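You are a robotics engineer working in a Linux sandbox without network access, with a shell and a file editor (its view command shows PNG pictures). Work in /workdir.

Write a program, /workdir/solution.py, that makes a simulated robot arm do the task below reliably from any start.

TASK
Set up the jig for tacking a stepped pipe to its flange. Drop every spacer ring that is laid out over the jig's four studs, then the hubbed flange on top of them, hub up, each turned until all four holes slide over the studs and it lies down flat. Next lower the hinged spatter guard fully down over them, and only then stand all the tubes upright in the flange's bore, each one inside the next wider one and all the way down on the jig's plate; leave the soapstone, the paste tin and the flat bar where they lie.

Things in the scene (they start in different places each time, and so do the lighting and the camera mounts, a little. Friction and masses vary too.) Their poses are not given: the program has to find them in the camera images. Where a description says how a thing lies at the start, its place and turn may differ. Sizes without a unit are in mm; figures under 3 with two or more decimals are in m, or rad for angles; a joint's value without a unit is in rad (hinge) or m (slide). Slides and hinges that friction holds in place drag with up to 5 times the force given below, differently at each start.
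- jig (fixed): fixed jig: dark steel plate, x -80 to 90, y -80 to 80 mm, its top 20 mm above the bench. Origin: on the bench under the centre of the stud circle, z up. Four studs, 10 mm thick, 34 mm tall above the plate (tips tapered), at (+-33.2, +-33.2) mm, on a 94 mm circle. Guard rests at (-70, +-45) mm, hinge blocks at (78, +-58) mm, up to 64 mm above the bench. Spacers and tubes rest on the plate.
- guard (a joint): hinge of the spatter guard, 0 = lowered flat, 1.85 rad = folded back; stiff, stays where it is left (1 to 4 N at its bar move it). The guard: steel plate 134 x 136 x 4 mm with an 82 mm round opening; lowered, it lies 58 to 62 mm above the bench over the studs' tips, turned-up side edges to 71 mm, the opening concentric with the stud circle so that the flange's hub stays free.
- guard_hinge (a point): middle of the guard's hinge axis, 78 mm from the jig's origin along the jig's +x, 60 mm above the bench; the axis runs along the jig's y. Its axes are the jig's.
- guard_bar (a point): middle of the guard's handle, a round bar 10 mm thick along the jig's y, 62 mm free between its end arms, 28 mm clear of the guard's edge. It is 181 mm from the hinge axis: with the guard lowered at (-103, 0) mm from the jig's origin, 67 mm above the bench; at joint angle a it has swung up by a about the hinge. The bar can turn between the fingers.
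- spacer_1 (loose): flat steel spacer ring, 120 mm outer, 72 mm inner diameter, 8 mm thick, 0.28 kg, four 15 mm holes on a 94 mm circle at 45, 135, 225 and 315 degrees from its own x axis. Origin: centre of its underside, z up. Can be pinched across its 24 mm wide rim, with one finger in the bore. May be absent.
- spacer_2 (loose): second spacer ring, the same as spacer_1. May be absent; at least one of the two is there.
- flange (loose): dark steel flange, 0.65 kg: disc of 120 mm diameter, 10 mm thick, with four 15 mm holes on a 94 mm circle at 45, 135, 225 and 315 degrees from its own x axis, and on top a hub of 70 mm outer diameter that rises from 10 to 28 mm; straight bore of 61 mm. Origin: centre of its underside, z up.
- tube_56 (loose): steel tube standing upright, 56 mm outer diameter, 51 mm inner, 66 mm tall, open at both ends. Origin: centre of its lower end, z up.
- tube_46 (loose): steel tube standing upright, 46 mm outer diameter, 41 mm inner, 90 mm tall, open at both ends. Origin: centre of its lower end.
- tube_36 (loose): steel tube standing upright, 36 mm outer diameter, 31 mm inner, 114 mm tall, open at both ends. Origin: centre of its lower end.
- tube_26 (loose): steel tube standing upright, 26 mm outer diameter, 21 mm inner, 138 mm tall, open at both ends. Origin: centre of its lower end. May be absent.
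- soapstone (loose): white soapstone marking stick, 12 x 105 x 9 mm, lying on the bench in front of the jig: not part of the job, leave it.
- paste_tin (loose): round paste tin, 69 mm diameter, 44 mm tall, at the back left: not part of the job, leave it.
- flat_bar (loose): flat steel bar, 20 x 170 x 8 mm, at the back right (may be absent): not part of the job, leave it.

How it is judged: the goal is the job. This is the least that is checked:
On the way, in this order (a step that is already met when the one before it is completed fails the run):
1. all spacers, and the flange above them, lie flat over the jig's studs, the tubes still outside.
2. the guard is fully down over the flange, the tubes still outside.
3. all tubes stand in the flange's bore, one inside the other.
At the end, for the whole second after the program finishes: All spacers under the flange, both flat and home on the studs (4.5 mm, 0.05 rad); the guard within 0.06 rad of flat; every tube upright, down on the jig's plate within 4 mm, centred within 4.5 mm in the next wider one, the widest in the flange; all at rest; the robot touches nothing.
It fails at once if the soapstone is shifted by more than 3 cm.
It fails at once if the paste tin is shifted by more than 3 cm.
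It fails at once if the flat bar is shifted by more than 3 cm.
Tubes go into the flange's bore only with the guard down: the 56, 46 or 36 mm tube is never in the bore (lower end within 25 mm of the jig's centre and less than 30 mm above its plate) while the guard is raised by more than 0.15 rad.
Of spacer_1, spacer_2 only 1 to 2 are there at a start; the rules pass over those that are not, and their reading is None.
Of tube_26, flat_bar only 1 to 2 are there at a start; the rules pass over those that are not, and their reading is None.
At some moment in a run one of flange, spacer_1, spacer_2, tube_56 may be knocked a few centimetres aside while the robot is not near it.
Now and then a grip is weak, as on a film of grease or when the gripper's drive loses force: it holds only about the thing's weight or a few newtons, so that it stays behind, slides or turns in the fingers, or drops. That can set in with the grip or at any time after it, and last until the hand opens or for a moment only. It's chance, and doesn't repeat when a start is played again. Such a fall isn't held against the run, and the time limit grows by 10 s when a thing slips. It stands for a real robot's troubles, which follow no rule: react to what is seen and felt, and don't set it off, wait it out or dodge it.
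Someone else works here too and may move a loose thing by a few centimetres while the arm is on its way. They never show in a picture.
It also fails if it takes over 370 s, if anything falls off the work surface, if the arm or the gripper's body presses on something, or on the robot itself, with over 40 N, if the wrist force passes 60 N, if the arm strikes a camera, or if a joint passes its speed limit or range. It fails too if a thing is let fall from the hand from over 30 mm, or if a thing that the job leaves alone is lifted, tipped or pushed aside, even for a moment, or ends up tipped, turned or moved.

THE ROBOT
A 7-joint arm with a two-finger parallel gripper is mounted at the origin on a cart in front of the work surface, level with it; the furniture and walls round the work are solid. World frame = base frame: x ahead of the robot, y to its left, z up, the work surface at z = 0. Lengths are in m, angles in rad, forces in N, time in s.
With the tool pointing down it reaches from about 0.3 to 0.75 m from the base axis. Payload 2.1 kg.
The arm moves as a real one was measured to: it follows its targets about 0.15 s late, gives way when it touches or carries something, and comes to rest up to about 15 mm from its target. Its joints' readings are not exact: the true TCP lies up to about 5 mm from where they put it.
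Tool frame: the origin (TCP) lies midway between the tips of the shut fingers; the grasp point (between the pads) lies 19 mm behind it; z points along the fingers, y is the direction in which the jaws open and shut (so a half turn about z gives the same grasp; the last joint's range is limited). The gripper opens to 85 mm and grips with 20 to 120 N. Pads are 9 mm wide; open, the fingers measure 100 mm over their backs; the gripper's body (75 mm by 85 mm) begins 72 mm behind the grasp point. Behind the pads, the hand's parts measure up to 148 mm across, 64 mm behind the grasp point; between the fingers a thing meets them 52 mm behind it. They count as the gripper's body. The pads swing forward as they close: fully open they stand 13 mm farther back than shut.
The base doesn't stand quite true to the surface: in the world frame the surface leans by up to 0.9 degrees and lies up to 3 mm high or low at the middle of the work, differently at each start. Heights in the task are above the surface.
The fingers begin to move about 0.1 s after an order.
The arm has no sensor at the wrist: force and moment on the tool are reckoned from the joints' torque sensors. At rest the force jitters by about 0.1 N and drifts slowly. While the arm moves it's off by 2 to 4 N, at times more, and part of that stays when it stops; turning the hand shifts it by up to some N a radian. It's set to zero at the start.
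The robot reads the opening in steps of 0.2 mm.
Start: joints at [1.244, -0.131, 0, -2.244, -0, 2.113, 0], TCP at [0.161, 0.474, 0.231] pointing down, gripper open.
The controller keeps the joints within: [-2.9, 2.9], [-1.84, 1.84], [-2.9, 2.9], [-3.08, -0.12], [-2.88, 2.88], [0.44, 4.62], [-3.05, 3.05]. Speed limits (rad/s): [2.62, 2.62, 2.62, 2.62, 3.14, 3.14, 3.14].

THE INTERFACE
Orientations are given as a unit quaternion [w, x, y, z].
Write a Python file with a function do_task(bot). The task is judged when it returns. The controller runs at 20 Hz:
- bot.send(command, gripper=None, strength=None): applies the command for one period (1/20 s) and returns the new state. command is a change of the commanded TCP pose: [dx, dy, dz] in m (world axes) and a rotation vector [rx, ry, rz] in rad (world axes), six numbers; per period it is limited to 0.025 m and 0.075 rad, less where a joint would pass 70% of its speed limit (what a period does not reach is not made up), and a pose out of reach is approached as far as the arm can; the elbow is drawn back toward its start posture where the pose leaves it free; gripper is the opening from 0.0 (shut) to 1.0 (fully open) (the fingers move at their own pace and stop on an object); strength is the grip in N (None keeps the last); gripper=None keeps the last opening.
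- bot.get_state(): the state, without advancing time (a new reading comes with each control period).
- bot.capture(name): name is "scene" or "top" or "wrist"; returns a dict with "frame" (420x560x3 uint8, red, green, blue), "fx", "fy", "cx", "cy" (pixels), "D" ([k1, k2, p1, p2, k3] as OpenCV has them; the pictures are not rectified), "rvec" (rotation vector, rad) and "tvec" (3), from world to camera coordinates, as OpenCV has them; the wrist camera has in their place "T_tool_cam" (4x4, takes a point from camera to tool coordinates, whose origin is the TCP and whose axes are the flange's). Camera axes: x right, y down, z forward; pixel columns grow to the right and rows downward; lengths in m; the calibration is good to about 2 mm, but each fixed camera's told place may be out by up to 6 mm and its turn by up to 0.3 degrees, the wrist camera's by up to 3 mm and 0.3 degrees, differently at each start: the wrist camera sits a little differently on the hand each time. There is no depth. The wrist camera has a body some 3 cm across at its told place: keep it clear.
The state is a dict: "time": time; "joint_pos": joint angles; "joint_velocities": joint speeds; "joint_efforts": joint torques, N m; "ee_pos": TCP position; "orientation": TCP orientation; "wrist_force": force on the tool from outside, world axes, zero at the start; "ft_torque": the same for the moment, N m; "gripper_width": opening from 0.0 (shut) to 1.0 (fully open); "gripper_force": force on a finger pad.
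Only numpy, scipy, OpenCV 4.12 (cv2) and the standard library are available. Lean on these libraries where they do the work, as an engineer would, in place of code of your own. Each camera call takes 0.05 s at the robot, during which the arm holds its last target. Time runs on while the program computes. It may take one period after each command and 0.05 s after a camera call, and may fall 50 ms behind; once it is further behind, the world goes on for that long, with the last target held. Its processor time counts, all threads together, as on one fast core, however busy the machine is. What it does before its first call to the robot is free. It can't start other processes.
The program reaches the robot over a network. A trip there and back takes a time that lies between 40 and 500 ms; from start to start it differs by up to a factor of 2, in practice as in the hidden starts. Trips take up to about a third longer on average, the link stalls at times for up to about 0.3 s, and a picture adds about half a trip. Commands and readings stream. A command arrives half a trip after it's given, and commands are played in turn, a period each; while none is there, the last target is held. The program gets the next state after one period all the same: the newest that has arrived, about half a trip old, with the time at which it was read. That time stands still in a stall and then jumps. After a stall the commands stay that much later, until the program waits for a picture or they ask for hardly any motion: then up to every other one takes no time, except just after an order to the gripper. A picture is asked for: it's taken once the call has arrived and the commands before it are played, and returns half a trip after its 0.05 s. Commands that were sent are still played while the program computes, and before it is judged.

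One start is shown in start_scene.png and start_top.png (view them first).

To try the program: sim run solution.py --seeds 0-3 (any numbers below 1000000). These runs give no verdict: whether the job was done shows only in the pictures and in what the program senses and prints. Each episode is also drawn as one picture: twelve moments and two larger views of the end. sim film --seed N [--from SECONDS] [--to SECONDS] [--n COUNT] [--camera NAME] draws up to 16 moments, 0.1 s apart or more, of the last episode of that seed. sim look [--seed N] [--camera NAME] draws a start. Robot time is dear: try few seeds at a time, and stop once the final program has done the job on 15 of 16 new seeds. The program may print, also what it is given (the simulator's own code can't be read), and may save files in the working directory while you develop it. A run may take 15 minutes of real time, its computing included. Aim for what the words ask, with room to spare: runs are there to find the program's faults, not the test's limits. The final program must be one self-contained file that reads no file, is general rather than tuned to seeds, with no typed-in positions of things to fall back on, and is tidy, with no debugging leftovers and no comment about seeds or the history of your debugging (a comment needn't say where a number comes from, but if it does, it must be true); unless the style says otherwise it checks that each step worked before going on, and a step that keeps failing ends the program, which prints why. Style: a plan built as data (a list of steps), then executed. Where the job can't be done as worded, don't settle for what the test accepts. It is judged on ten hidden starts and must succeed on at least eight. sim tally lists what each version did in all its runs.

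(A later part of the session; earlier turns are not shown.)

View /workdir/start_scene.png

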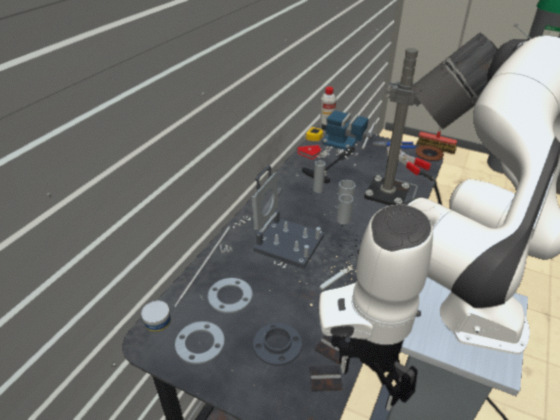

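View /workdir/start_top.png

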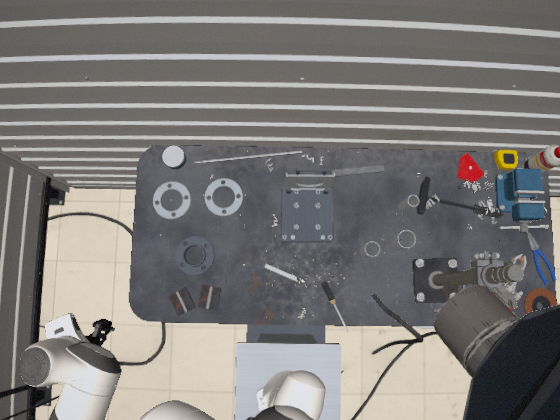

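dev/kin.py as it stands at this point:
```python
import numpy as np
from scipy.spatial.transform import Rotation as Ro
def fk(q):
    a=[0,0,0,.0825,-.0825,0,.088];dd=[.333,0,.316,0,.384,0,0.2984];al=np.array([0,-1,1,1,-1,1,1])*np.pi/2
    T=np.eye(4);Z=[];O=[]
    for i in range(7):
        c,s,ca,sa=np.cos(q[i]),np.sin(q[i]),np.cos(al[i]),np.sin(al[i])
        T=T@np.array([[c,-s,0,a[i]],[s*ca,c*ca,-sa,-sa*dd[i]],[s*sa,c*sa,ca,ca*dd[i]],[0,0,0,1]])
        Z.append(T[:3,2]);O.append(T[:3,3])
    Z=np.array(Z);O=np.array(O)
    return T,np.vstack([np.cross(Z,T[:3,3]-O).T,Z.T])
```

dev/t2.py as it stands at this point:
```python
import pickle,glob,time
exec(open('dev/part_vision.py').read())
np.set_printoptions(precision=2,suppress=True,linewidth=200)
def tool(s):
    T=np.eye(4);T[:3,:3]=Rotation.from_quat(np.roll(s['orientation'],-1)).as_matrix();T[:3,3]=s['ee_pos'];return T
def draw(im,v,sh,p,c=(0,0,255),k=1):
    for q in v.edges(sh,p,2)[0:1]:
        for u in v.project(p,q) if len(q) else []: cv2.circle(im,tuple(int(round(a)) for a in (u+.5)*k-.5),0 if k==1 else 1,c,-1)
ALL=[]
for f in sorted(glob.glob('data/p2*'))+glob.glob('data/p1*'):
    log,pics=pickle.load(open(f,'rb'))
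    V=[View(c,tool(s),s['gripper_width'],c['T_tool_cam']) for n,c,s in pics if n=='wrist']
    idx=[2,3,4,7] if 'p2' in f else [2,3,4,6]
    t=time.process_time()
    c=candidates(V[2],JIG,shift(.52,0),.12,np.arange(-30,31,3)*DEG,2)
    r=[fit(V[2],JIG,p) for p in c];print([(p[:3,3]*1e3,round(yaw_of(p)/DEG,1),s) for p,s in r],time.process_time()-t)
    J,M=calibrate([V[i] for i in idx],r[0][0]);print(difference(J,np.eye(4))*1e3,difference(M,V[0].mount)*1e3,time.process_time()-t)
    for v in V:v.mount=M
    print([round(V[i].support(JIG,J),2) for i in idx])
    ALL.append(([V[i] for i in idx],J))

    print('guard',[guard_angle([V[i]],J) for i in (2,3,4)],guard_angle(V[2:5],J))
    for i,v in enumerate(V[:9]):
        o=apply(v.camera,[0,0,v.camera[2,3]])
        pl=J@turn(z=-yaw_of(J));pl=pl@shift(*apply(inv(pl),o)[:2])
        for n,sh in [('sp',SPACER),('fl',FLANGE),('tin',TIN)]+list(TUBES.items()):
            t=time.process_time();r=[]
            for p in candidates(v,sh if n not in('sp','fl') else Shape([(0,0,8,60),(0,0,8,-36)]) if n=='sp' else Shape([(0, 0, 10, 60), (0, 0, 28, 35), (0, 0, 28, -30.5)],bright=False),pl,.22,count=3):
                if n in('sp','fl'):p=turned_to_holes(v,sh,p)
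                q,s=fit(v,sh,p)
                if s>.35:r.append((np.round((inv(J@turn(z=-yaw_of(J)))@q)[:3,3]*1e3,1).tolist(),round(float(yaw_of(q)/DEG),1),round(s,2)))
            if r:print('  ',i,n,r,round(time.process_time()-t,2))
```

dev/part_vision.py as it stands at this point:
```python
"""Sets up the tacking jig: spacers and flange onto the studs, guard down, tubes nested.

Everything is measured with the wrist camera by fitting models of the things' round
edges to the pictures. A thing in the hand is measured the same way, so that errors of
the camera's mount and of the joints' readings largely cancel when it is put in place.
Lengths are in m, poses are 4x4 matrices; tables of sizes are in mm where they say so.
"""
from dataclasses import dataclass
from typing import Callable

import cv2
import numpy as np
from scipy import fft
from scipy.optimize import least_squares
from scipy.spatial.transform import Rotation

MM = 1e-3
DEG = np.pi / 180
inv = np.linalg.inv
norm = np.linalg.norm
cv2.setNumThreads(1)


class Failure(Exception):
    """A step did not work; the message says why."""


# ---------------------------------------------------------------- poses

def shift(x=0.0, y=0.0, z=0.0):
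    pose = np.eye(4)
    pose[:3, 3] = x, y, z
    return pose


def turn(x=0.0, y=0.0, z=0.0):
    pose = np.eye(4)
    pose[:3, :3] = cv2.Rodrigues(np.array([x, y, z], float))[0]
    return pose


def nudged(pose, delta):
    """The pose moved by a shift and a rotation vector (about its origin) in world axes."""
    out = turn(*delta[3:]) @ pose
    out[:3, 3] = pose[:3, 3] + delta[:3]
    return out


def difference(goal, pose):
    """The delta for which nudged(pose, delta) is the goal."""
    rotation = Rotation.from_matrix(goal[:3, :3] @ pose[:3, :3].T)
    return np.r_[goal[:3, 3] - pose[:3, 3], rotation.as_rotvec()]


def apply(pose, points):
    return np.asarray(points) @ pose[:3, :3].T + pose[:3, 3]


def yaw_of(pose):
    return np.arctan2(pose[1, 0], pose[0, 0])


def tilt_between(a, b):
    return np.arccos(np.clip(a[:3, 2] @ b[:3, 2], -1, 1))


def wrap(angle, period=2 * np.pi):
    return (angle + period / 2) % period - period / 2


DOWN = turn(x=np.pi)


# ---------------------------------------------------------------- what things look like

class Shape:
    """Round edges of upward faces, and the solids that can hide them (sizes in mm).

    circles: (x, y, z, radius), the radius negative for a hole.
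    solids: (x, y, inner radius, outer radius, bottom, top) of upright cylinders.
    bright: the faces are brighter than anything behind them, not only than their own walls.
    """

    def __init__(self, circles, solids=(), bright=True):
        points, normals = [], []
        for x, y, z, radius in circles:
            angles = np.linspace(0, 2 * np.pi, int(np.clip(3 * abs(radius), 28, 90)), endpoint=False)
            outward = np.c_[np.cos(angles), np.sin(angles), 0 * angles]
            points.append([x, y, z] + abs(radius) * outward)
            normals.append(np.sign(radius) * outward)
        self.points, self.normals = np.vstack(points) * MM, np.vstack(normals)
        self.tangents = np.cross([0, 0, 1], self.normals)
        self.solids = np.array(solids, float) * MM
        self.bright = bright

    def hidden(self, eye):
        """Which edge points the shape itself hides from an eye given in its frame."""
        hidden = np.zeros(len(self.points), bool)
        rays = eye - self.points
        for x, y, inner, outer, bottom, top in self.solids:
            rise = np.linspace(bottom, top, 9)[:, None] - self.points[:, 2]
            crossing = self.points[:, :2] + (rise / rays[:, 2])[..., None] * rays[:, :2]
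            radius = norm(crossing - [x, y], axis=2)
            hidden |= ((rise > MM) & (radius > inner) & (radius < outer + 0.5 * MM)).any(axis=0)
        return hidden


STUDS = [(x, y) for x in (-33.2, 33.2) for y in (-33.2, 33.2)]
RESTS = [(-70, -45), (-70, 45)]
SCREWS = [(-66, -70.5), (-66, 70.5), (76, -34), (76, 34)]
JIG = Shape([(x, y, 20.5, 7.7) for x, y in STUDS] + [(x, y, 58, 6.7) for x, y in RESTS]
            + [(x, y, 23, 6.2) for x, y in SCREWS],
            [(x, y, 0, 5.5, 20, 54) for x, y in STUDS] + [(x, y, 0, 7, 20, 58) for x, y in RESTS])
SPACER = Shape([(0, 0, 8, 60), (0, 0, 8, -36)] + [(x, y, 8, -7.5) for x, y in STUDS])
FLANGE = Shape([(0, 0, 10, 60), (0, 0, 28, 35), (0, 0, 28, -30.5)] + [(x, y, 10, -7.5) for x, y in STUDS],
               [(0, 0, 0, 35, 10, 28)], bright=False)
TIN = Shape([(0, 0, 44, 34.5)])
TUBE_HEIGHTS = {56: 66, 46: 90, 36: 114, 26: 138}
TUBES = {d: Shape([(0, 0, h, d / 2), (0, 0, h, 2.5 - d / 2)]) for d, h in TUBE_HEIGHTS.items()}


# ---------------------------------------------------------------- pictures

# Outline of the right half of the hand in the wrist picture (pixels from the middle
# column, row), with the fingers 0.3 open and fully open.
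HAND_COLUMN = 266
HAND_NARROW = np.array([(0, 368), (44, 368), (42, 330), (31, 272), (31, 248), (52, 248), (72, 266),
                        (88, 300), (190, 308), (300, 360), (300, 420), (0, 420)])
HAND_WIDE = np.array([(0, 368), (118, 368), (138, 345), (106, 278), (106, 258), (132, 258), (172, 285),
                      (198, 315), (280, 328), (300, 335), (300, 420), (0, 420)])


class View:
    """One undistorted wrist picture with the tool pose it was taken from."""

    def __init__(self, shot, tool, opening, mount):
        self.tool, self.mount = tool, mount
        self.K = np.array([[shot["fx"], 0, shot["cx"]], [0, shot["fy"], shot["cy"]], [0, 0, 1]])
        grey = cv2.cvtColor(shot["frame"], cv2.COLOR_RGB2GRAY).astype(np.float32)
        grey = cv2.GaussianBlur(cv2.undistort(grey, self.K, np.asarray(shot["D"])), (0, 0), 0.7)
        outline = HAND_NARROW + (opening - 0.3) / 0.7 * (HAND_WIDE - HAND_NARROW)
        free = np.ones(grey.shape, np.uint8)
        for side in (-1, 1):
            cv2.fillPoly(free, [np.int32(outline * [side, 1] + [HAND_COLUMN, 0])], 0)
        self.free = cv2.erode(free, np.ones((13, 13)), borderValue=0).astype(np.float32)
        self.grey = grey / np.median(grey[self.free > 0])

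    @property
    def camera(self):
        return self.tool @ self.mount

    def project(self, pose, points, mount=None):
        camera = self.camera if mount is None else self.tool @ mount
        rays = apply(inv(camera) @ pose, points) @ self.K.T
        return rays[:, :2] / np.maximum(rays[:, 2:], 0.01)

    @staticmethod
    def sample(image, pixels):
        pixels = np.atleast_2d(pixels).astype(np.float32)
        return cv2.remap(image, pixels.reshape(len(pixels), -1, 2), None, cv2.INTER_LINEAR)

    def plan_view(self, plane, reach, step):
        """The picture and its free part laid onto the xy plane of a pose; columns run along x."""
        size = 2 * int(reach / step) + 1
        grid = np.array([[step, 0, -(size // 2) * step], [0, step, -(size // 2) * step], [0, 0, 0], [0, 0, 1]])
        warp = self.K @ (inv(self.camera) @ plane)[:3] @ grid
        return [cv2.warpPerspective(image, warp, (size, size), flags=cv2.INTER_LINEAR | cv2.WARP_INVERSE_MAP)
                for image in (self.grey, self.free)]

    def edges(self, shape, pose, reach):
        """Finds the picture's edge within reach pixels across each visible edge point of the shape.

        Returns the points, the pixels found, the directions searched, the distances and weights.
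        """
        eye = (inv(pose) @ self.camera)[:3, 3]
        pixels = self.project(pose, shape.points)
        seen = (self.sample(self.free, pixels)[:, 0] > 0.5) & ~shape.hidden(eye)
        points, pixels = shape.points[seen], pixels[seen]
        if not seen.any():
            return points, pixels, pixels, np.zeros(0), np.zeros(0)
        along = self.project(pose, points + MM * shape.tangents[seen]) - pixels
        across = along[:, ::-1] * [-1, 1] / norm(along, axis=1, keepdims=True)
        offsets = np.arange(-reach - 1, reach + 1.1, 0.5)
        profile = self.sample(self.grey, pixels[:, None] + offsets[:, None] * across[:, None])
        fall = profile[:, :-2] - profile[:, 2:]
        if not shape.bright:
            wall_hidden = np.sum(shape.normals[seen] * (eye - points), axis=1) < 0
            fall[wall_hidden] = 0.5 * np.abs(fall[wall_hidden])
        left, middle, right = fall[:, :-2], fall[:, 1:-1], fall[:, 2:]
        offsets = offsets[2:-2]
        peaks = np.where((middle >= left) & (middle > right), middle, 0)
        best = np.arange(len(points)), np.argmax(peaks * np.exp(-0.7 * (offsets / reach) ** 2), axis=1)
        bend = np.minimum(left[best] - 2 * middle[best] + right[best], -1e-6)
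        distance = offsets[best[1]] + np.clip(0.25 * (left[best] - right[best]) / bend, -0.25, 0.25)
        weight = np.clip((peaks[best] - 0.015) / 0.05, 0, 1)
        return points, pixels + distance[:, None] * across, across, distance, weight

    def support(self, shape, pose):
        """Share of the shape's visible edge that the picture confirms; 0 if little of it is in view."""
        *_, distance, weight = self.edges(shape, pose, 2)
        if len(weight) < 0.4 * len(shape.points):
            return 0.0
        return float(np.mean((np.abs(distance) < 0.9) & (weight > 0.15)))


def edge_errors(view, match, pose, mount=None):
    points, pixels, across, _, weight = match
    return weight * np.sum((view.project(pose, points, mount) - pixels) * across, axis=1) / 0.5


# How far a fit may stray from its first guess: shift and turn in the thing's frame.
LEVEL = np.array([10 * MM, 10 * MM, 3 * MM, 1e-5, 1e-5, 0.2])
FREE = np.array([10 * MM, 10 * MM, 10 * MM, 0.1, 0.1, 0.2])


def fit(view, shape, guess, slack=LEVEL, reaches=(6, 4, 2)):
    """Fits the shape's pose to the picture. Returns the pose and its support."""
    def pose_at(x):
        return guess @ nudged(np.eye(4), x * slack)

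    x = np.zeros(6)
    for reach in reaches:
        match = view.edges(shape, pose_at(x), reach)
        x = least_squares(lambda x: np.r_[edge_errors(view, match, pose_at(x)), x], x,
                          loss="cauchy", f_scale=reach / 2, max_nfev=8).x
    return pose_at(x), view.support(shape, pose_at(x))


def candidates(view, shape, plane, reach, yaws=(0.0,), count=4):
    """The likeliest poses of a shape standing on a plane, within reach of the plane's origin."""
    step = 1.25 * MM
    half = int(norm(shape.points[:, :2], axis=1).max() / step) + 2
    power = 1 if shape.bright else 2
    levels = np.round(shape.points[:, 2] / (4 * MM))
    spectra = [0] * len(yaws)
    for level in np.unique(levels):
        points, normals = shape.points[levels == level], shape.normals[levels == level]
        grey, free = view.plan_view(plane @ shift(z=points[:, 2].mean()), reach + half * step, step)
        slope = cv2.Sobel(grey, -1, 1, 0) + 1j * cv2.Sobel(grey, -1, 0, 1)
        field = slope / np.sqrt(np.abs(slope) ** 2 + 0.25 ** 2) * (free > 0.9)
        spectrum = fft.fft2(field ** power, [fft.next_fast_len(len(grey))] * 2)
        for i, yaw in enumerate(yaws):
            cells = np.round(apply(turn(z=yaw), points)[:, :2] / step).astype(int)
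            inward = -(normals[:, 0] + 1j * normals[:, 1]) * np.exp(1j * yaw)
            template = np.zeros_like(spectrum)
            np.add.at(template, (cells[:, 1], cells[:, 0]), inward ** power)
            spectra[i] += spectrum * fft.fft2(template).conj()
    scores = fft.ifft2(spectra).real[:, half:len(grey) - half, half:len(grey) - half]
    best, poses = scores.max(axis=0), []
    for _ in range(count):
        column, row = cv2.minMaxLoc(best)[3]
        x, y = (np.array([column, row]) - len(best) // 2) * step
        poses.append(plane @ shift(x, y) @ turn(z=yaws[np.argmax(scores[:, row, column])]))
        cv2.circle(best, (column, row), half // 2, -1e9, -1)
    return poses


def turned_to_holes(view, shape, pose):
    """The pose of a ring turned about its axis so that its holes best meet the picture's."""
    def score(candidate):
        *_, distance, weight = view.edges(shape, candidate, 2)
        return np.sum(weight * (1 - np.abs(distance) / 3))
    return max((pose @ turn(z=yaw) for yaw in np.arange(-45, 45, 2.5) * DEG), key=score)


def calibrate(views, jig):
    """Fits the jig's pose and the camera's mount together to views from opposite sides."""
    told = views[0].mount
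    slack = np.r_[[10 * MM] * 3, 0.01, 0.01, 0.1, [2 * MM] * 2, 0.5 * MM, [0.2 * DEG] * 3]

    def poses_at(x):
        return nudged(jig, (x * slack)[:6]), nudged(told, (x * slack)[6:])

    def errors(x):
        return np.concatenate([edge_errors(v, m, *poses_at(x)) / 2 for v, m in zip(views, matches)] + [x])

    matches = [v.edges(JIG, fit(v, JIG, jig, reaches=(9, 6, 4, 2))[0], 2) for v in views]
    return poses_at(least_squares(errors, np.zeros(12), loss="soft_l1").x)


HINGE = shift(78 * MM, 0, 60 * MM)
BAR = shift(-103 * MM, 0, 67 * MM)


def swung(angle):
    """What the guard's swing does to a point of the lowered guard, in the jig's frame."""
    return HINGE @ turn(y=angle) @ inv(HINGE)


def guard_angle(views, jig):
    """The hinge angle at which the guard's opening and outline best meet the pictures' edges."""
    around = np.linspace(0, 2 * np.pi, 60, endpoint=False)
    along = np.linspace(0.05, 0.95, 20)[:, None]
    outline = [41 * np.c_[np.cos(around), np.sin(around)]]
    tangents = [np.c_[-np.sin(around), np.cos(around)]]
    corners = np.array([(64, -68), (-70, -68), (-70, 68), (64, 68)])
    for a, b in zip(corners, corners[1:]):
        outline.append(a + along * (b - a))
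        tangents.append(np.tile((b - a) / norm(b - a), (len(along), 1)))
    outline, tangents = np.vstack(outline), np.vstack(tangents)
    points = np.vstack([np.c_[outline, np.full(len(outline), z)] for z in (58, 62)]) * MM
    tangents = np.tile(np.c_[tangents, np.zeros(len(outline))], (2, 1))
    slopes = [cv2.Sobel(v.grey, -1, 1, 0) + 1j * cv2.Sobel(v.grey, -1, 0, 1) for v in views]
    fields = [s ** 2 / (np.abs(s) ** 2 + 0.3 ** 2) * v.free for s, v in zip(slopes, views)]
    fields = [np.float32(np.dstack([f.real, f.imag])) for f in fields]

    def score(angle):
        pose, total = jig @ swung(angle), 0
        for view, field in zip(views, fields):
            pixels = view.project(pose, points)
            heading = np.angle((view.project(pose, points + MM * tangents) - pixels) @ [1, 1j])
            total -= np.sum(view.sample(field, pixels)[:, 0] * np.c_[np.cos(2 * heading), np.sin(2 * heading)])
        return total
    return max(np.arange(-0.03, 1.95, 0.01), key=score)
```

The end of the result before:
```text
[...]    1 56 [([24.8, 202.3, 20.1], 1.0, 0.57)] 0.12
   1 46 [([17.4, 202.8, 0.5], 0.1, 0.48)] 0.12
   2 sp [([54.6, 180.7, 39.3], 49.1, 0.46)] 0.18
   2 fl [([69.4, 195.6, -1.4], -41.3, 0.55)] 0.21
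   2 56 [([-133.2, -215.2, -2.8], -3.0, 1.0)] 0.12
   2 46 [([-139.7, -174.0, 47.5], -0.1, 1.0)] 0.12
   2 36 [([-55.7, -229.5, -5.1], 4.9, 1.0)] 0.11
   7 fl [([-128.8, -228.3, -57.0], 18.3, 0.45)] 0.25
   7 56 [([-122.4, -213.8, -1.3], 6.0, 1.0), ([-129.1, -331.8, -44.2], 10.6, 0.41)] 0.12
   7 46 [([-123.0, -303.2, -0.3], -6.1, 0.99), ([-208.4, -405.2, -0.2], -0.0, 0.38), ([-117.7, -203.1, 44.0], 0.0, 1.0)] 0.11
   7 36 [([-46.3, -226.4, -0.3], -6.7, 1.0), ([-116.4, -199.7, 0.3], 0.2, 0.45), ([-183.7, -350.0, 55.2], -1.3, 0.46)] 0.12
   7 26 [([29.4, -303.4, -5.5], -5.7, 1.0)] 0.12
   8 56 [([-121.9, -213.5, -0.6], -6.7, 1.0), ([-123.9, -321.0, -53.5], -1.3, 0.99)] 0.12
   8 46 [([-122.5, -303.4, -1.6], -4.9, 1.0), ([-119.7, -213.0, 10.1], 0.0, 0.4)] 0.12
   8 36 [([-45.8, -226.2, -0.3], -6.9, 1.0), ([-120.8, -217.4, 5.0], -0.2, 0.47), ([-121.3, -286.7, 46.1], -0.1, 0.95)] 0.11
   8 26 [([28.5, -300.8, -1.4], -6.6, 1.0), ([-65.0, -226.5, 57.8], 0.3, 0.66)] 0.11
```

```bash
cd /workdir; python3 - <<'E'
t=open('dev/t1.py').read()
t=t[:t.index('ALL=[]')]
open('dev/common.py','w').write(t)
open('dev/t3.py','w').write('''exec(open('dev/common.py').read())
rows=[]
for f,a in zip(sorted(glob.glob('data/p2*'))+glob.glob('data/p1*'),[1.76,1.62,1.75,1.65]):
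    log,pics=pickle.load(open(f,'rb'))
    W=[(c,s) for n,c,s in pics if n=='wrist']
    V=[View(c,tool(s),s['gripper_width'],c['T_tool_cam']) for c,s in W]
    J=fit(V[2],JIG,candidates(V[2],JIG,shift(.52,0),.12,np.arange(-30,31,3)*DEG,1)[0])[0]
    P={}
    for i in ([2,3,4,5,7] if 'p2' in f else [2,3,4,5,6,9]):
        p,s=fit(V[i],JIG,J,FREE,(12,8,4,2,2));P[i]=p
        print(i,difference(p,np.eye(4))*1e3,round(s,2),W[i][1]['joint_velocities']*1e3)
    print()
    r=[]
    for i in (2,3,4):
        im=W[i][0]['frame'][...,::-1].copy();v=V[i]
        th=np.linspace(0,6.28,40)
        pts=np.vstack([np.c_[41*np.cos(th),41*np.sin(th),58+0*th],[(x,y,58) for x in (64,-70) for y in (-68,68)],[(-103,y,67) for y in (-31,0,31)]])*MM
        for u in v.project(P[i]@swung(a),pts):cv2.circle(im,tuple(int(round(q)) for q in u),1,(0,0,255),-1)
        r.append(im)
    rows.append(np.hstack(r))
cv2.imwrite('pics/a.png',np.vstack(rows[:3]))
''')
E
python3 dev/t3.py
```

View /workdir/pics/a.png

```text
2 [ 510.29   26.03    2.9     2.43   -3.24 -145.44] 0.94 [-21.08   1.28  22.4   -2.23   0.19   0.09  -2.64]
3 [ 509.7    23.79    3.06   -2.76   -5.16 -146.21] 1.0 [-5.92  0.1   3.13 -2.66  1.54 -1.08  2.16]
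4 [ 506.97   22.94    2.93   -4.19    2.25 -145.94] 0.92 [-1.95 -0.75  1.87  2.74 -2.1   0.31  1.74]
5 [ 504.78   21.27    2.58   -4.16    4.97 -145.12] 0.89 [ 2.78  0.98  2.95 -1.04 -0.78  3.69  0.17]
7 [ 511.04   27.53    2.77   -1.13   -8.65 -146.2 ] 1.0 [ 7.1  -0.46 -4.09 -4.31  1.13 -3.16 -2.69]

2 [542.87  28.03   1.25   7.72 -29.95  52.51] 1.0 [-6.58  0.15 13.23  0.95 -1.61  3.21  1.61]
3 [542.33  25.19   1.37   2.78 -28.89  52.1 ] 1.0 [ 1.82  2.92  0.3  -0.49  0.14 -1.21  0.13]
4 [539.01  24.24   1.11   2.68 -19.92  52.09] 0.96 [-0.65  0.93 -0.28  3.77 -0.4   1.48  2.28]
5 [536.98  22.53   0.56  -0.13 -19.82  52.78] 0.94 [-0.65 -2.74  1.75 -2.64  1.47  3.13  0.14]
7 [543.44  29.2    1.45   4.46 -33.42  51.36] 0.99 [ 2.91  2.01 -4.6  -0.51 -0.03  0.36  3.62]

2 [ 556.29   -5.5     1.46   11.48  -14.11 -146.37] 1.0 [-17.02   1.82  20.19  -1.15  -0.2    0.44  -0.39]
3 [ 559.49   -8.32    1.22   13.23  -14.79 -146.57] 1.0 [-1.99  2.22 -0.01  0.82  2.14  4.09  0.24]
4 [ 556.38  -12.98    1.58    8.83  -14.79 -146.34] 1.0 [ 0.63  2.78  3.43  0.14  0.73 -1.4  -0.94]
5 [ 556.63  -14.07   18.77   31.92  -16.62 -151.  ] 0.54 [ 1.74 -2.38 -2.3   1.73 -1.68 -1.82 -2.35]
7 [ 559.53   -4.19    0.85   15.79  -14.97 -146.78] 1.0 [ 4.14  2.   -3.91 -0.35  2.52 -1.97  4.34]

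2 [569.97  10.31   1.11  10.71 -12.93 -68.41] 1.0 [-19.46   1.48  18.93  -0.65  -2.2    0.57  -4.15]
3 [569.    12.04   1.04  14.68 -13.96 -68.67] 1.0 [-15.65  -0.47  10.38   1.71   2.26   0.85  -3.23]
4 [569.34  10.29   1.02  16.76 -13.55 -69.  ] 0.98 [-10.28  -2.     8.94   0.87   1.01   1.98   0.25]
5 [568.93  11.87   1.04  14.14 -13.09 -68.75] 1.0 [-1.79 -2.6  -1.61  2.14 -1.66 -0.62  1.14]
6 [570.62  11.78   0.81  13.11 -11.69 -70.  ] 1.0 [ 7.27  1.08 -2.17 -0.37  1.47 -2.6   2.29]
9 [569.14  13.17   1.6   15.83 -16.34 -69.19] 1.0 [  7.86  -0.03 -10.3    1.3   -0.66   2.72   2.08]
```

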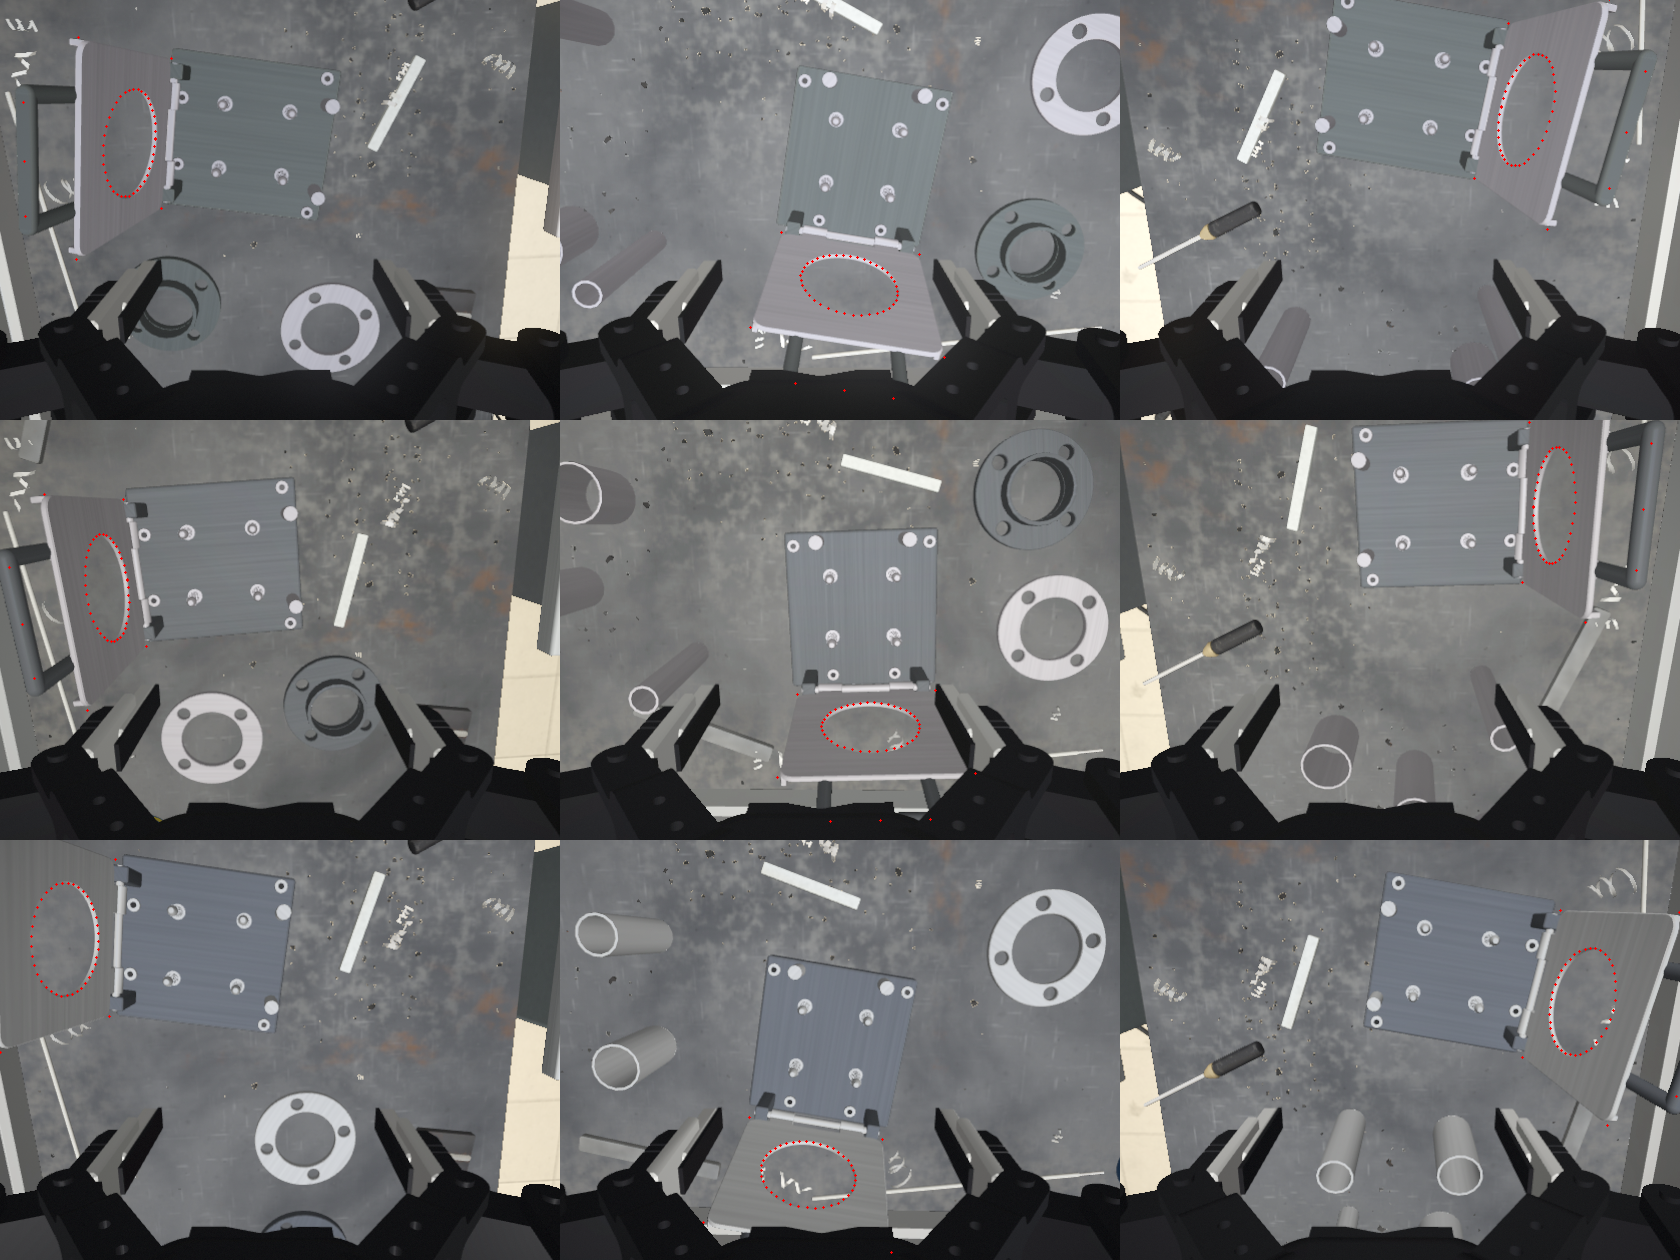

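```bash
cd /workdir; cat > dev/t4.py <<'E'
exec(open('dev/common.py').read())
import sys;sys.path.insert(0,'dev')
from kin import fk
for f in sorted(glob.glob('data/p2*'))+glob.glob('data/p1*'):
    log,pics=pickle.load(open(f,'rb'))
    W=[(c,s) for n,c,s in pics if n=='wrist'][:9 if 'p2' in f else 10]
    V=[View(c,tool(s),s['gripper_width'],c['T_tool_cam']) for c,s in W]
    J=fit(V[2],JIG,candidates(V[2],JIG,shift(.52,0),.12,np.arange(-30,31,3)*DEG,1)[0])[0]
    objs=[[JIG,J]];obs=[]
    for i,v in enumerate(V):
        p,s=fit(v,JIG,J,FREE,(12,8,4,2,2))
        if s>.85:obs.append((i,0,v.edges(JIG,p,2)))
        o=apply(v.camera,[0,0,v.camera[2,3]])
        for sh in [SPACER,TIN]+list(TUBES.values()):
            for p in candidates(v,sh if sh is not SPACER else Shape([(0,0,8,60),(0,0,8,-36)]),shift(*o[:2]),.22,count=3):
                if sh is SPACER:p=turned_to_holes(v,sh,p)
                q,s=fit(v,sh,p)
                if s>.9 and abs(q[2,3])<.015:
                    k=[k for k,(a,b) in enumerate(objs) if a is sh and norm(b[:3,3]-q[:3,3])<.014]
                    if not k:objs.append([sh,q]);k=[len(objs)-1]
                    b=objs[k[0]][1];q=q@turn(z=yaw_of(b)-yaw_of(q)+(wrap(yaw_of(q)-yaw_of(b),np.pi/2) if sh is SPACER else 0))
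                    obs.append((i,k[0],v.edges(sh,q,2)))
    K0=V[0].K.copy();M0=V[0].mount
    for name,sq,sf in [('mount',0,0),('mount+q',1,0),('mount+f',0,1),('all',1,1)]:
        sl=np.r_[[2*MM]*3,[.2*DEG]*3,[.005*sq]*7,.01*sf,3*sf,3*sf,.01,.01]
        def err(x,per=False):
            y=x[:18]*sl;M=nudged(M0,y[:6]);K=K0.copy();K[0,0]*=1+y[13];K[1,1]*=1+y[13];K[:2,2]+=y[14:16]
            for v,(c,s) in zip(V,W):v.tool=fk(s['joint_pos']+y[6:13])[0];v.K=K
            E=[edge_errors(V[i],m,nudged(objs[k][1],np.r_[x[18+4*k:21+4*k]*.01,y[16:18],x[21+4*k]*.05]),M)/2 for i,k,m in obs]
            if per:return [round(float(np.sqrt(np.mean(e**2))),2) for e in E]
            return np.concatenate([e/np.sqrt(len(e))*6 for e in E]+[x])
        r=least_squares(err,np.zeros(18+4*len(objs)));y=r.x[:18]*sl
        print(name,round(r.cost,1),y[:6]*1e3,y[6:13]*1e3,y[13:16]*[100,1,1],y[16:]*1e3)
    print([(i,k) for i,k,m in obs],err(r.x,True),'\n')
E
python3 dev/t4.py
```

```text
mount 152.0 [-0.61  2.82  2.23 10.87 -3.01 19.16] [ 0. -0.  0.  0.  0.  0. -0.] [-0.  0. -0.] [12.48 -4.11]
mount+q 38.7 [ 0.12 -1.71 -0.75 -1.68 -2.67  6.08] [  2.53  -4.14  -4.89  -4.16   1.98 -10.17  13.23] [-0. -0.  0.] [-1.12  3.89]
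mount+f 142.2 [ 0.64  2.49  3.19  5.8   0.45 20.78] [-0.  0. -0. -0. -0. -0. -0.] [-0.97 -1.96  2.01] [ 9.4  -6.87]
all 37.5 [ 0.46 -2.43 -0.95  0.11 -1.78  5.37] [  1.96  -4.19  -4.3   -4.27   3.15 -10.12  12.1 ] [0.04 1.54 0.79] [0.06 3.62]
[(0, 1), (0, 2), (1, 1), (2, 0), (2, 1), (3, 0), (3, 3), (4, 0), (5, 0), (5, 4), (6, 4), (6, 5), (6, 6), (6, 3), (7, 0), (7, 1), (8, 0), (8, 1)] [0.31, 0.16, 0.28, 0.22, 0.32, 0.19, 0.29, 0.25, 0.4, 0.31, 0.24, 0.23, 0.18, 0.26, 0.28, 0.31, 0.29, 0.35] 

mount 141.2 [-0.3   2.74  4.92 10.83 -4.57 19.26] [ 0. -0.  0.  0.  0.  0.  0.] [-0.  0.  0.] [ 11.19 -30.47]
mount+q 39.9 [-0.79 -0.98  0.96  0.46 -1.42  5.29] [  1.76  -4.37  -4.12  -2.21   2.9  -12.07  11.27] [-0.  0. -0.] [  7.72 -18.07]
mount+f 129.9 [-0.97  2.49  1.72 12.89 -0.11 18.88] [-0.  0. -0.  0. -0. -0. -0.] [1.73 1.31 3.16] [ 11.91 -26.87]
all 39.5 [-0.7  -1.19  0.5   1.13 -0.26  5.12] [  1.79  -4.36  -4.15  -2.52   3.07 -11.47  11.01] [0.28 0.54 0.94] [  7.85 -17.91]
[(0, 1), (0, 2), (0, 3), (1, 2), (1, 1), (2, 0), (2, 2), (3, 0), (3, 4), (4, 0), (4, 5), (4, 4), (5, 0), (5, 5), (5, 6), (5, 4), (6, 5), (6, 6), (6, 4), (7, 0), (7, 7), (8, 0), (8, 7)] [0.21, 0.26, 0.19, 0.24, 0.19, 0.22, 0.2, 0.18, 0.21, 0.37, 0.31, 0.2, 0.25, 0.29, 0.28, 0.31, 0.22, 0.23, 0.27, 0.27, 0.16, 0.29, 0.16] 

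mount 120.4 [-4.   -0.26  3.54  0.07 -0.61 16.76] [-0.  0. -0.  0. -0. -0.  0.] [-0.  0.  0.] [  8.42 -24.36]
mount+q 38.8 [-3.04 -1.02  0.62 -3.55 -0.78  4.85] [  2.58  -5.28  -3.62  -3.28   1.88 -11.11  10.33] [-0.  0. -0.] [11.62 -7.12]
mount+f 110.7 [-4.28 -0.35  0.96 -0.15  3.88 16.84] [ 0.  0. -0.  0. -0.  0. -0.] [ 1.46 -0.04  3.33] [ 10.79 -21.77]
all 38.6 [-2.85 -1.18  0.45 -3.55  0.05  4.8 ] [  2.58  -5.35  -3.62  -3.48   1.99 -10.74  10.29] [0.09 0.16 0.7 ] [11.72 -7.35]
[(0, 1), (0, 2), (1, 1), (2, 0), (2, 1), (3, 0), (3, 1), (3, 3), (3, 4), (4, 0), (4, 3), (4, 4), (5, 5), (5, 3), (5, 4), (6, 5), (6, 3), (6, 4), (6, 6), (7, 0), (7, 7), (8, 0), (8, 7)] [0.29, 0.14, 0.27, 0.19, 0.22, 0.16, 0.21, 0.24, 0.27, 0.22, 0.29, 0.23, 0.28, 0.28, 0.27, 0.27, 0.2, 0.27, 0.21, 0.21, 0.16, 0.21, 0.16] 

mount 169.2 [ 2.25  1.35 -2.31  5.08 -5.47 18.55] [-0.  0. -0. -0.  0.  0.  0.] [0. 0. 0.] [ 15.04 -17.75]
mount+q 43.5 [ 0.77  0.64 -1.61  0.24 -0.25  3.79] [-0.37 -5.8  -1.81 -7.42  4.61 -6.35  7.51] [-0.  0.  0.] [16.94 -7.75]
mount+f 157.2 [ 3.84  2.58 -0.41  3.71 -0.45 18.41] [ 0. -0.  0.  0.  0. -0. -0.] [-1.14 -2.1   2.91] [ 16.4  -18.68]
all 43.1 [ 1.22  0.79 -1.31  0.33  0.18  3.86] [-0.3  -5.5  -2.04 -7.78  4.47 -5.62  7.59] [-0.29 -0.16  0.44] [17.15 -7.99]
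[(0, 1), (0, 2), (1, 0), (1, 1), (2, 0), (2, 3), (2, 4), (3, 0), (4, 0), (5, 0), (6, 0), (7, 3), (7, 5), (7, 4), (7, 6), (8, 0), (8, 3), (8, 5), (8, 4), (8, 6), (9, 0)] [0.28, 0.12, 0.26, 0.34, 0.29, 0.33, 0.35, 0.28, 0.33, 0.28, 0.32, 0.24, 0.23, 0.24, 0.29, 0.34, 0.24, 0.2, 0.22, 0.27, 0.48]
```

```bash
cd /workdir; python3 - <<'E'
t=open('dev/t4.py').read()
t=t[:t.index("    K0=V[0]")].replace("for f in sorted","S=[]\nfor f in sorted")+'''
    S.append((V,W,objs,obs,V[0].mount))
def mk(g): return Shape([(x, y, g[0], g[1]) for x, y in STUDS] + [(x, y, g[2], g[3]) for x, y in RESTS]+ [(x, y, g[4], g[5]) for x, y in [(g[6],-g[7]),(g[6],g[7]),(g[8],-g[9]),(g[8],g[9])]],JIG.solids*1e3)
g0=np.array([20.5,7.7,58,6.7,23,6.2,-66,70.5,76,34])
IX={id(m):[np.argmin(norm(JIG.points-q,axis=1)) for q in m[0]] for s in S for i,k,m in s[3] if k==0}
sl=np.r_[[1.7*MM]*3,[.15*DEG]*3,.01,.01]
def err(x,pr=False):
    dq=x[:7]*.02;P=mk(g0+x[7:17]*np.r_[1,1,.01,[1]*7]).points;o=17;E=[]
    if pr:print(dq*1e3,g0+x[7:17]*np.r_[1,1,.01,[1]*7])
    for V,W,objs,obs,M0 in S:
        y=x[o:o+8]*sl;o+=8;M=nudged(M0,y[:6])
        for v,(c,s) in zip(V,W):v.tool=fk(s['joint_pos']+dq)[0]
        e=[edge_errors(V[i],(P[IX[id(m)]],)+m[1:] if k==0 else m,nudged(objs[k][1],np.r_[x[o+4*k:o+3+4*k]*.01,y[6:8],x[o+3+4*k]*.05]),M)/2 for i,k,m in obs]
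        if pr:print(y*1e3,np.array([np.sqrt(np.mean(a**2)) for a in e]),np.array([objs[k][1][2,3]+x[o+4*k+2]*.01 for k in range(len(objs))])*1e3)
        o+=4*len(objs);E+=[a/np.sqrt(len(a))*12 for a in e]
    return np.concatenate(E+[x])
r=least_squares(err,np.zeros(17+sum(8+4*len(s[2]) for s in S)));err(r.x,True)
print(np.sqrt(np.diag(inv(r.jac.T@r.jac)))[:17]*np.r_[[20]*7,[1]*10])
'''
open('dev/t5.py','w').write(t)
E
python3 dev/t5.py
```

```text
[  3.82  -8.02  -4.85  -5.46   1.   -10.98  17.48] [ 21.16   7.64  58.     6.75  23.59   6.23 -65.99  70.52  76.04  34.01]
[-0.15 -1.66 -1.48 -2.17 -2.23  2.73 -1.06  3.69] [0.32 0.16 0.31 0.23 0.33 0.15 0.21 0.2  0.35 0.3  0.24 0.23 0.18 0.18 0.21 0.3  0.21 0.32] [4.36 2.51 2.4  3.59 2.81 2.21 1.46]
[ -0.87  -0.33   0.91   1.21  -1.27   1.     7.46 -18.1 ] [0.24 0.27 0.18 0.25 0.2  0.21 0.21 0.18 0.14 0.35 0.29 0.17 0.26 0.27 0.26 0.19 0.19 0.2  0.19 0.23 0.16 0.22 0.15] [ 0.1   1.74 -0.13  0.11 -0.15 -4.11 -2.64  1.17]
[-3.   -0.54  0.98 -3.53 -0.89 -1.35 13.08 -5.49] [0.26 0.14 0.24 0.17 0.2  0.15 0.18 0.2  0.17 0.18 0.28 0.21 0.29 0.25 0.23 0.27 0.2  0.2  0.2  0.18 0.16 0.18 0.16] [-0.01 -0.3   0.67 -3.03 -3.42 -4.97 -7.9   1.13]
[-0.22  1.84 -1.79  2.5   2.76 -2.16 17.03 -5.75] [0.26 0.13 0.19 0.31 0.43 0.27 0.28 0.26 0.32 0.24 0.28 0.21 0.23 0.22 0.26 0.34 0.2  0.2  0.19 0.22 0.59] [ 1.96  5.29  6.42 -2.04 -1.86 -4.83 -3.1 ]
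[3.07 0.76 0.77 0.61 0.41 0.55 1.39 0.18 0.03 1.   0.03 0.18 0.02 0.06 0.05 0.11 0.06]
```

```bash
cd /workdir; python3 - <<'E'
s=open('dev/part_vision.py').read()
s=s.replace("(x, y, 20.5, 7.7)","(x, y, 21.2, 7.65)").replace("(x, y, 58, 6.7)","(x, y, 58, 6.75)").replace("(x, y, 23, 6.2)","(x, y, 23.6, 6.25)")
# robust edges, quadratic priors
s=s.replace('''def edge_errors(view, match, pose, mount=None):
    points, pixels, across, _, weight = match
    return weight * np.sum((view.project(pose, points, mount) - pixels) * across, axis=1) / 0.5
''','''def edge_errors(view, match, pose, outlier, mount=None):
    """Weighted pixel errors of matched edges, flattening out beyond the outlier distance."""
    points, pixels, across, _, weight = match
    errors = np.sum((view.project(pose, points, mount) - pixels) * across, axis=1)
    return weight * outlier * np.arctan(errors / outlier)
''')
s=s.replace('''np.r_[edge_errors(view, match, pose_at(x)), x], x,
                          loss="cauchy", f_scale=reach / 2, max_nfev=8).x''','''np.r_[edge_errors(view, match, pose_at(x), reach / 2), x], x, max_nfev=6).x''')
s=s.replace('''        return np.concatenate([edge_errors(v, m, *poses_at(x)) / 2 for v, m in zip(views, matches)] + [x])
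''','''        pose, mount = poses_at(x)
        return np.concatenate([edge_errors(v, m, pose, 10, mount) for v, m in zip(views, matches)] + [x])
''').replace('np.zeros(12), loss="soft_l1")','np.zeros(12))').replace("JIG, jig, reaches=(9, 6, 4, 2))[0], 2)","JIG, jig, FREE, (12, 8, 4, 2))[0], 2)")
s=s.replace('''        *_, distance, weight = self.edges(shape, pose, 2)
        if len(weight) < 0.4 * len(shape.points):
            return 0.0
        return float(np.mean((np.abs(distance) < 0.9) & (weight > 0.15)))''','''        *_, distance, weight = self.edges(shape, pose, 2)
        if len(weight) < 0.4 * len(shape.points):
            return 0.0
        confirmed = np.mean((np.abs(distance) < 0.9) & (weight > 0.15))
        return float(confirmed if shape.bright else confirmed / 0.55)''')
a=s.index("def guard_angle")
s=s[:a]+'''def guard_angle(views, jig):
    """The hinge angle at which the guard's round opening best meets the pictures' edges."""
    rims = Shape([(0, 0, 58, -41), (0, 0, 62, -41)])
    slopes = [cv2.Sobel(v.grey, -1, 1, 0) + 1j * cv2.Sobel(v.grey, -1, 0, 1) for v in views]
    fields = [s ** 2 / (np.abs(s) ** 2 + 0.25 ** 2) * v.free for s, v in zip(slopes, views)]
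    fields = [np.float32(np.dstack([f.real, f.imag])) for f in fields]

    def score(angle):
        pose, total = jig @ swung(angle), 0
        for view, field in zip(views, fields):
            pixels = view.project(pose, rims.points)
            along = (view.project(pose, rims.points + MM * rims.tangents) - pixels) @ [1, 1j]
            wanted = -along ** 2 / np.abs(along)
            total += np.sum(view.sample(field, pixels)[:, 0] * np.c_[wanted.real, wanted.imag])
        return total
    return max(np.arange(-0.03, 1.95, 0.01), key=score)
'''
open('dev/part_vision.py','w').write(s)
E
cat > dev/t6.py <<'E'
exec(open('dev/common.py').read())
import sys;sys.path.insert(0,'dev')
from kin import fk
dq=np.array([3.8,-8,-4.9,-5.5,1,-11,17.5])*1e-3
ims=[]
for f in sorted(glob.glob('data/p2*'))+glob.glob('data/p1*'):
    log,pics=pickle.load(open(f,'rb'))
    W=[(c,s) for n,c,s in pics if n=='wrist']
    V=[View(c,fk(s['joint_pos']+dq)[0],s['gripper_width'],c['T_tool_cam']) for c,s in W]
    J=fit(V[2],JIG,candidates(V[2],JIG,shift(.52,0),.12,np.arange(-30,31,3)*DEG,1)[0])[0]
    J,M=calibrate([V[i] for i in ([2,3,4,7] if 'p2' in f else [2,3,4,6])],J);print(difference(J,np.eye(4))*1e3,difference(M,V[0].mount)*1e3)
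    for v in V:v.mount=M
    print('guard',np.array([guard_angle([V[i]],J) for i in (2,3,4)]),guard_angle(V[2:5],J))
    for i in (0,1,2,3,7):
        v=V[i];pl=J@turn(z=-yaw_of(J))@shift(0,.28)
        for p in candidates(v,Shape([(0, 0, 10, 60), (0, 0, 28, 35), (0, 0, 28, -30.5)],bright=False),pl,.22,count=3):
            q,s=fit(v,FLANGE,turned_to_holes(v,FLANGE,p))
            if s>.6 and fit(v,SPACER,q)[1]<.9:
                print(i,difference(inv(pl)@q,np.eye(4))*1e3,round(s,2))
                u=v.project(q,[[0,0,.01]])[0].astype(int)
                im=cv2.cvtColor(np.uint8(np.clip(cv2.resize(v.grey,None,fx=2,fy=2)*130,0,255)),cv2.COLOR_GRAY2BGR);draw(im,v,FLANGE,q,k=2)
                ims.append(cv2.getRectSubPix(im,(380,380),(float(u[0]*2),float(u[1]*2))))
ims=(ims*2)[:12];cv2.imwrite('pics/a.png',np.vstack([np.hstack(ims[i*4:i*4+4]) for i in range(3)]))
E
python3 dev/t6.py
```

View /workdir/pics/a.png

```text
[ 501.67   24.6     3.03   -1.17    4.52 -166.9 ] [-0.47 -0.87  0.01 -0.46 -1.28  2.03]
guard [1.37 1.25 1.38] 1.7500000000000002
0 [ 111.15  -87.52   -1.17    0.      0.   -214.76] 0.88
1 [ 110.96  -86.91   -2.49   -0.      0.   -222.87] 0.85
2 [ 109.95  -87.91   -0.68   -0.      0.   -216.77] 0.95
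3 [ 110.48  -87.59   -2.03   -0.      0.   -222.24] 0.99
[533.8   25.56   0.85   4.42 -14.74  31.38] [ 0.02 -0.4  -0.    1.18 -3.24  1.95]
guard [1.3  1.19 1.33] 1.3300000000000003
1 [-119.72 -102.63   -4.     -0.     -0.    138.2 ] 1.13
2 [-119.08 -102.55   -3.61   -0.     -0.    139.26] 1.06
3 [-118.56 -102.42   -3.08   -0.     -0.    137.37] 0.94
7 [-118.04 -102.98   -2.72   -0.     -0.    136.81] 1.0
[ 548.43   -9.9     1.11   11.82   -3.2  -164.65] [-2.59 -0.37 -0.02 -3.1  -1.58 -0.73]
guard [1.27 1.15 1.27] 1.2700000000000002
0 [ -89.96  109.44   -2.53    0.      0.   -375.19] 0.87
1 [ -89.42  108.8    -2.45    0.     -0.   -374.13] 1.0
[563.66   8.54   0.2   14.94  -3.6  -92.6 ] [-0.53  1.69  0.18  3.24  3.77  3.67]
guard [1.03 0.41 1.05] 1.0500000000000003
0 [  59.25  -80.92   -1.82    0.      0.   -679.76] 1.0
1 [  59.3   -81.13   -0.81   -0.      0.   -684.35] 1.0
2 [  59.52  -81.51    0.14   -0.      0.   -674.14] 1.02
```

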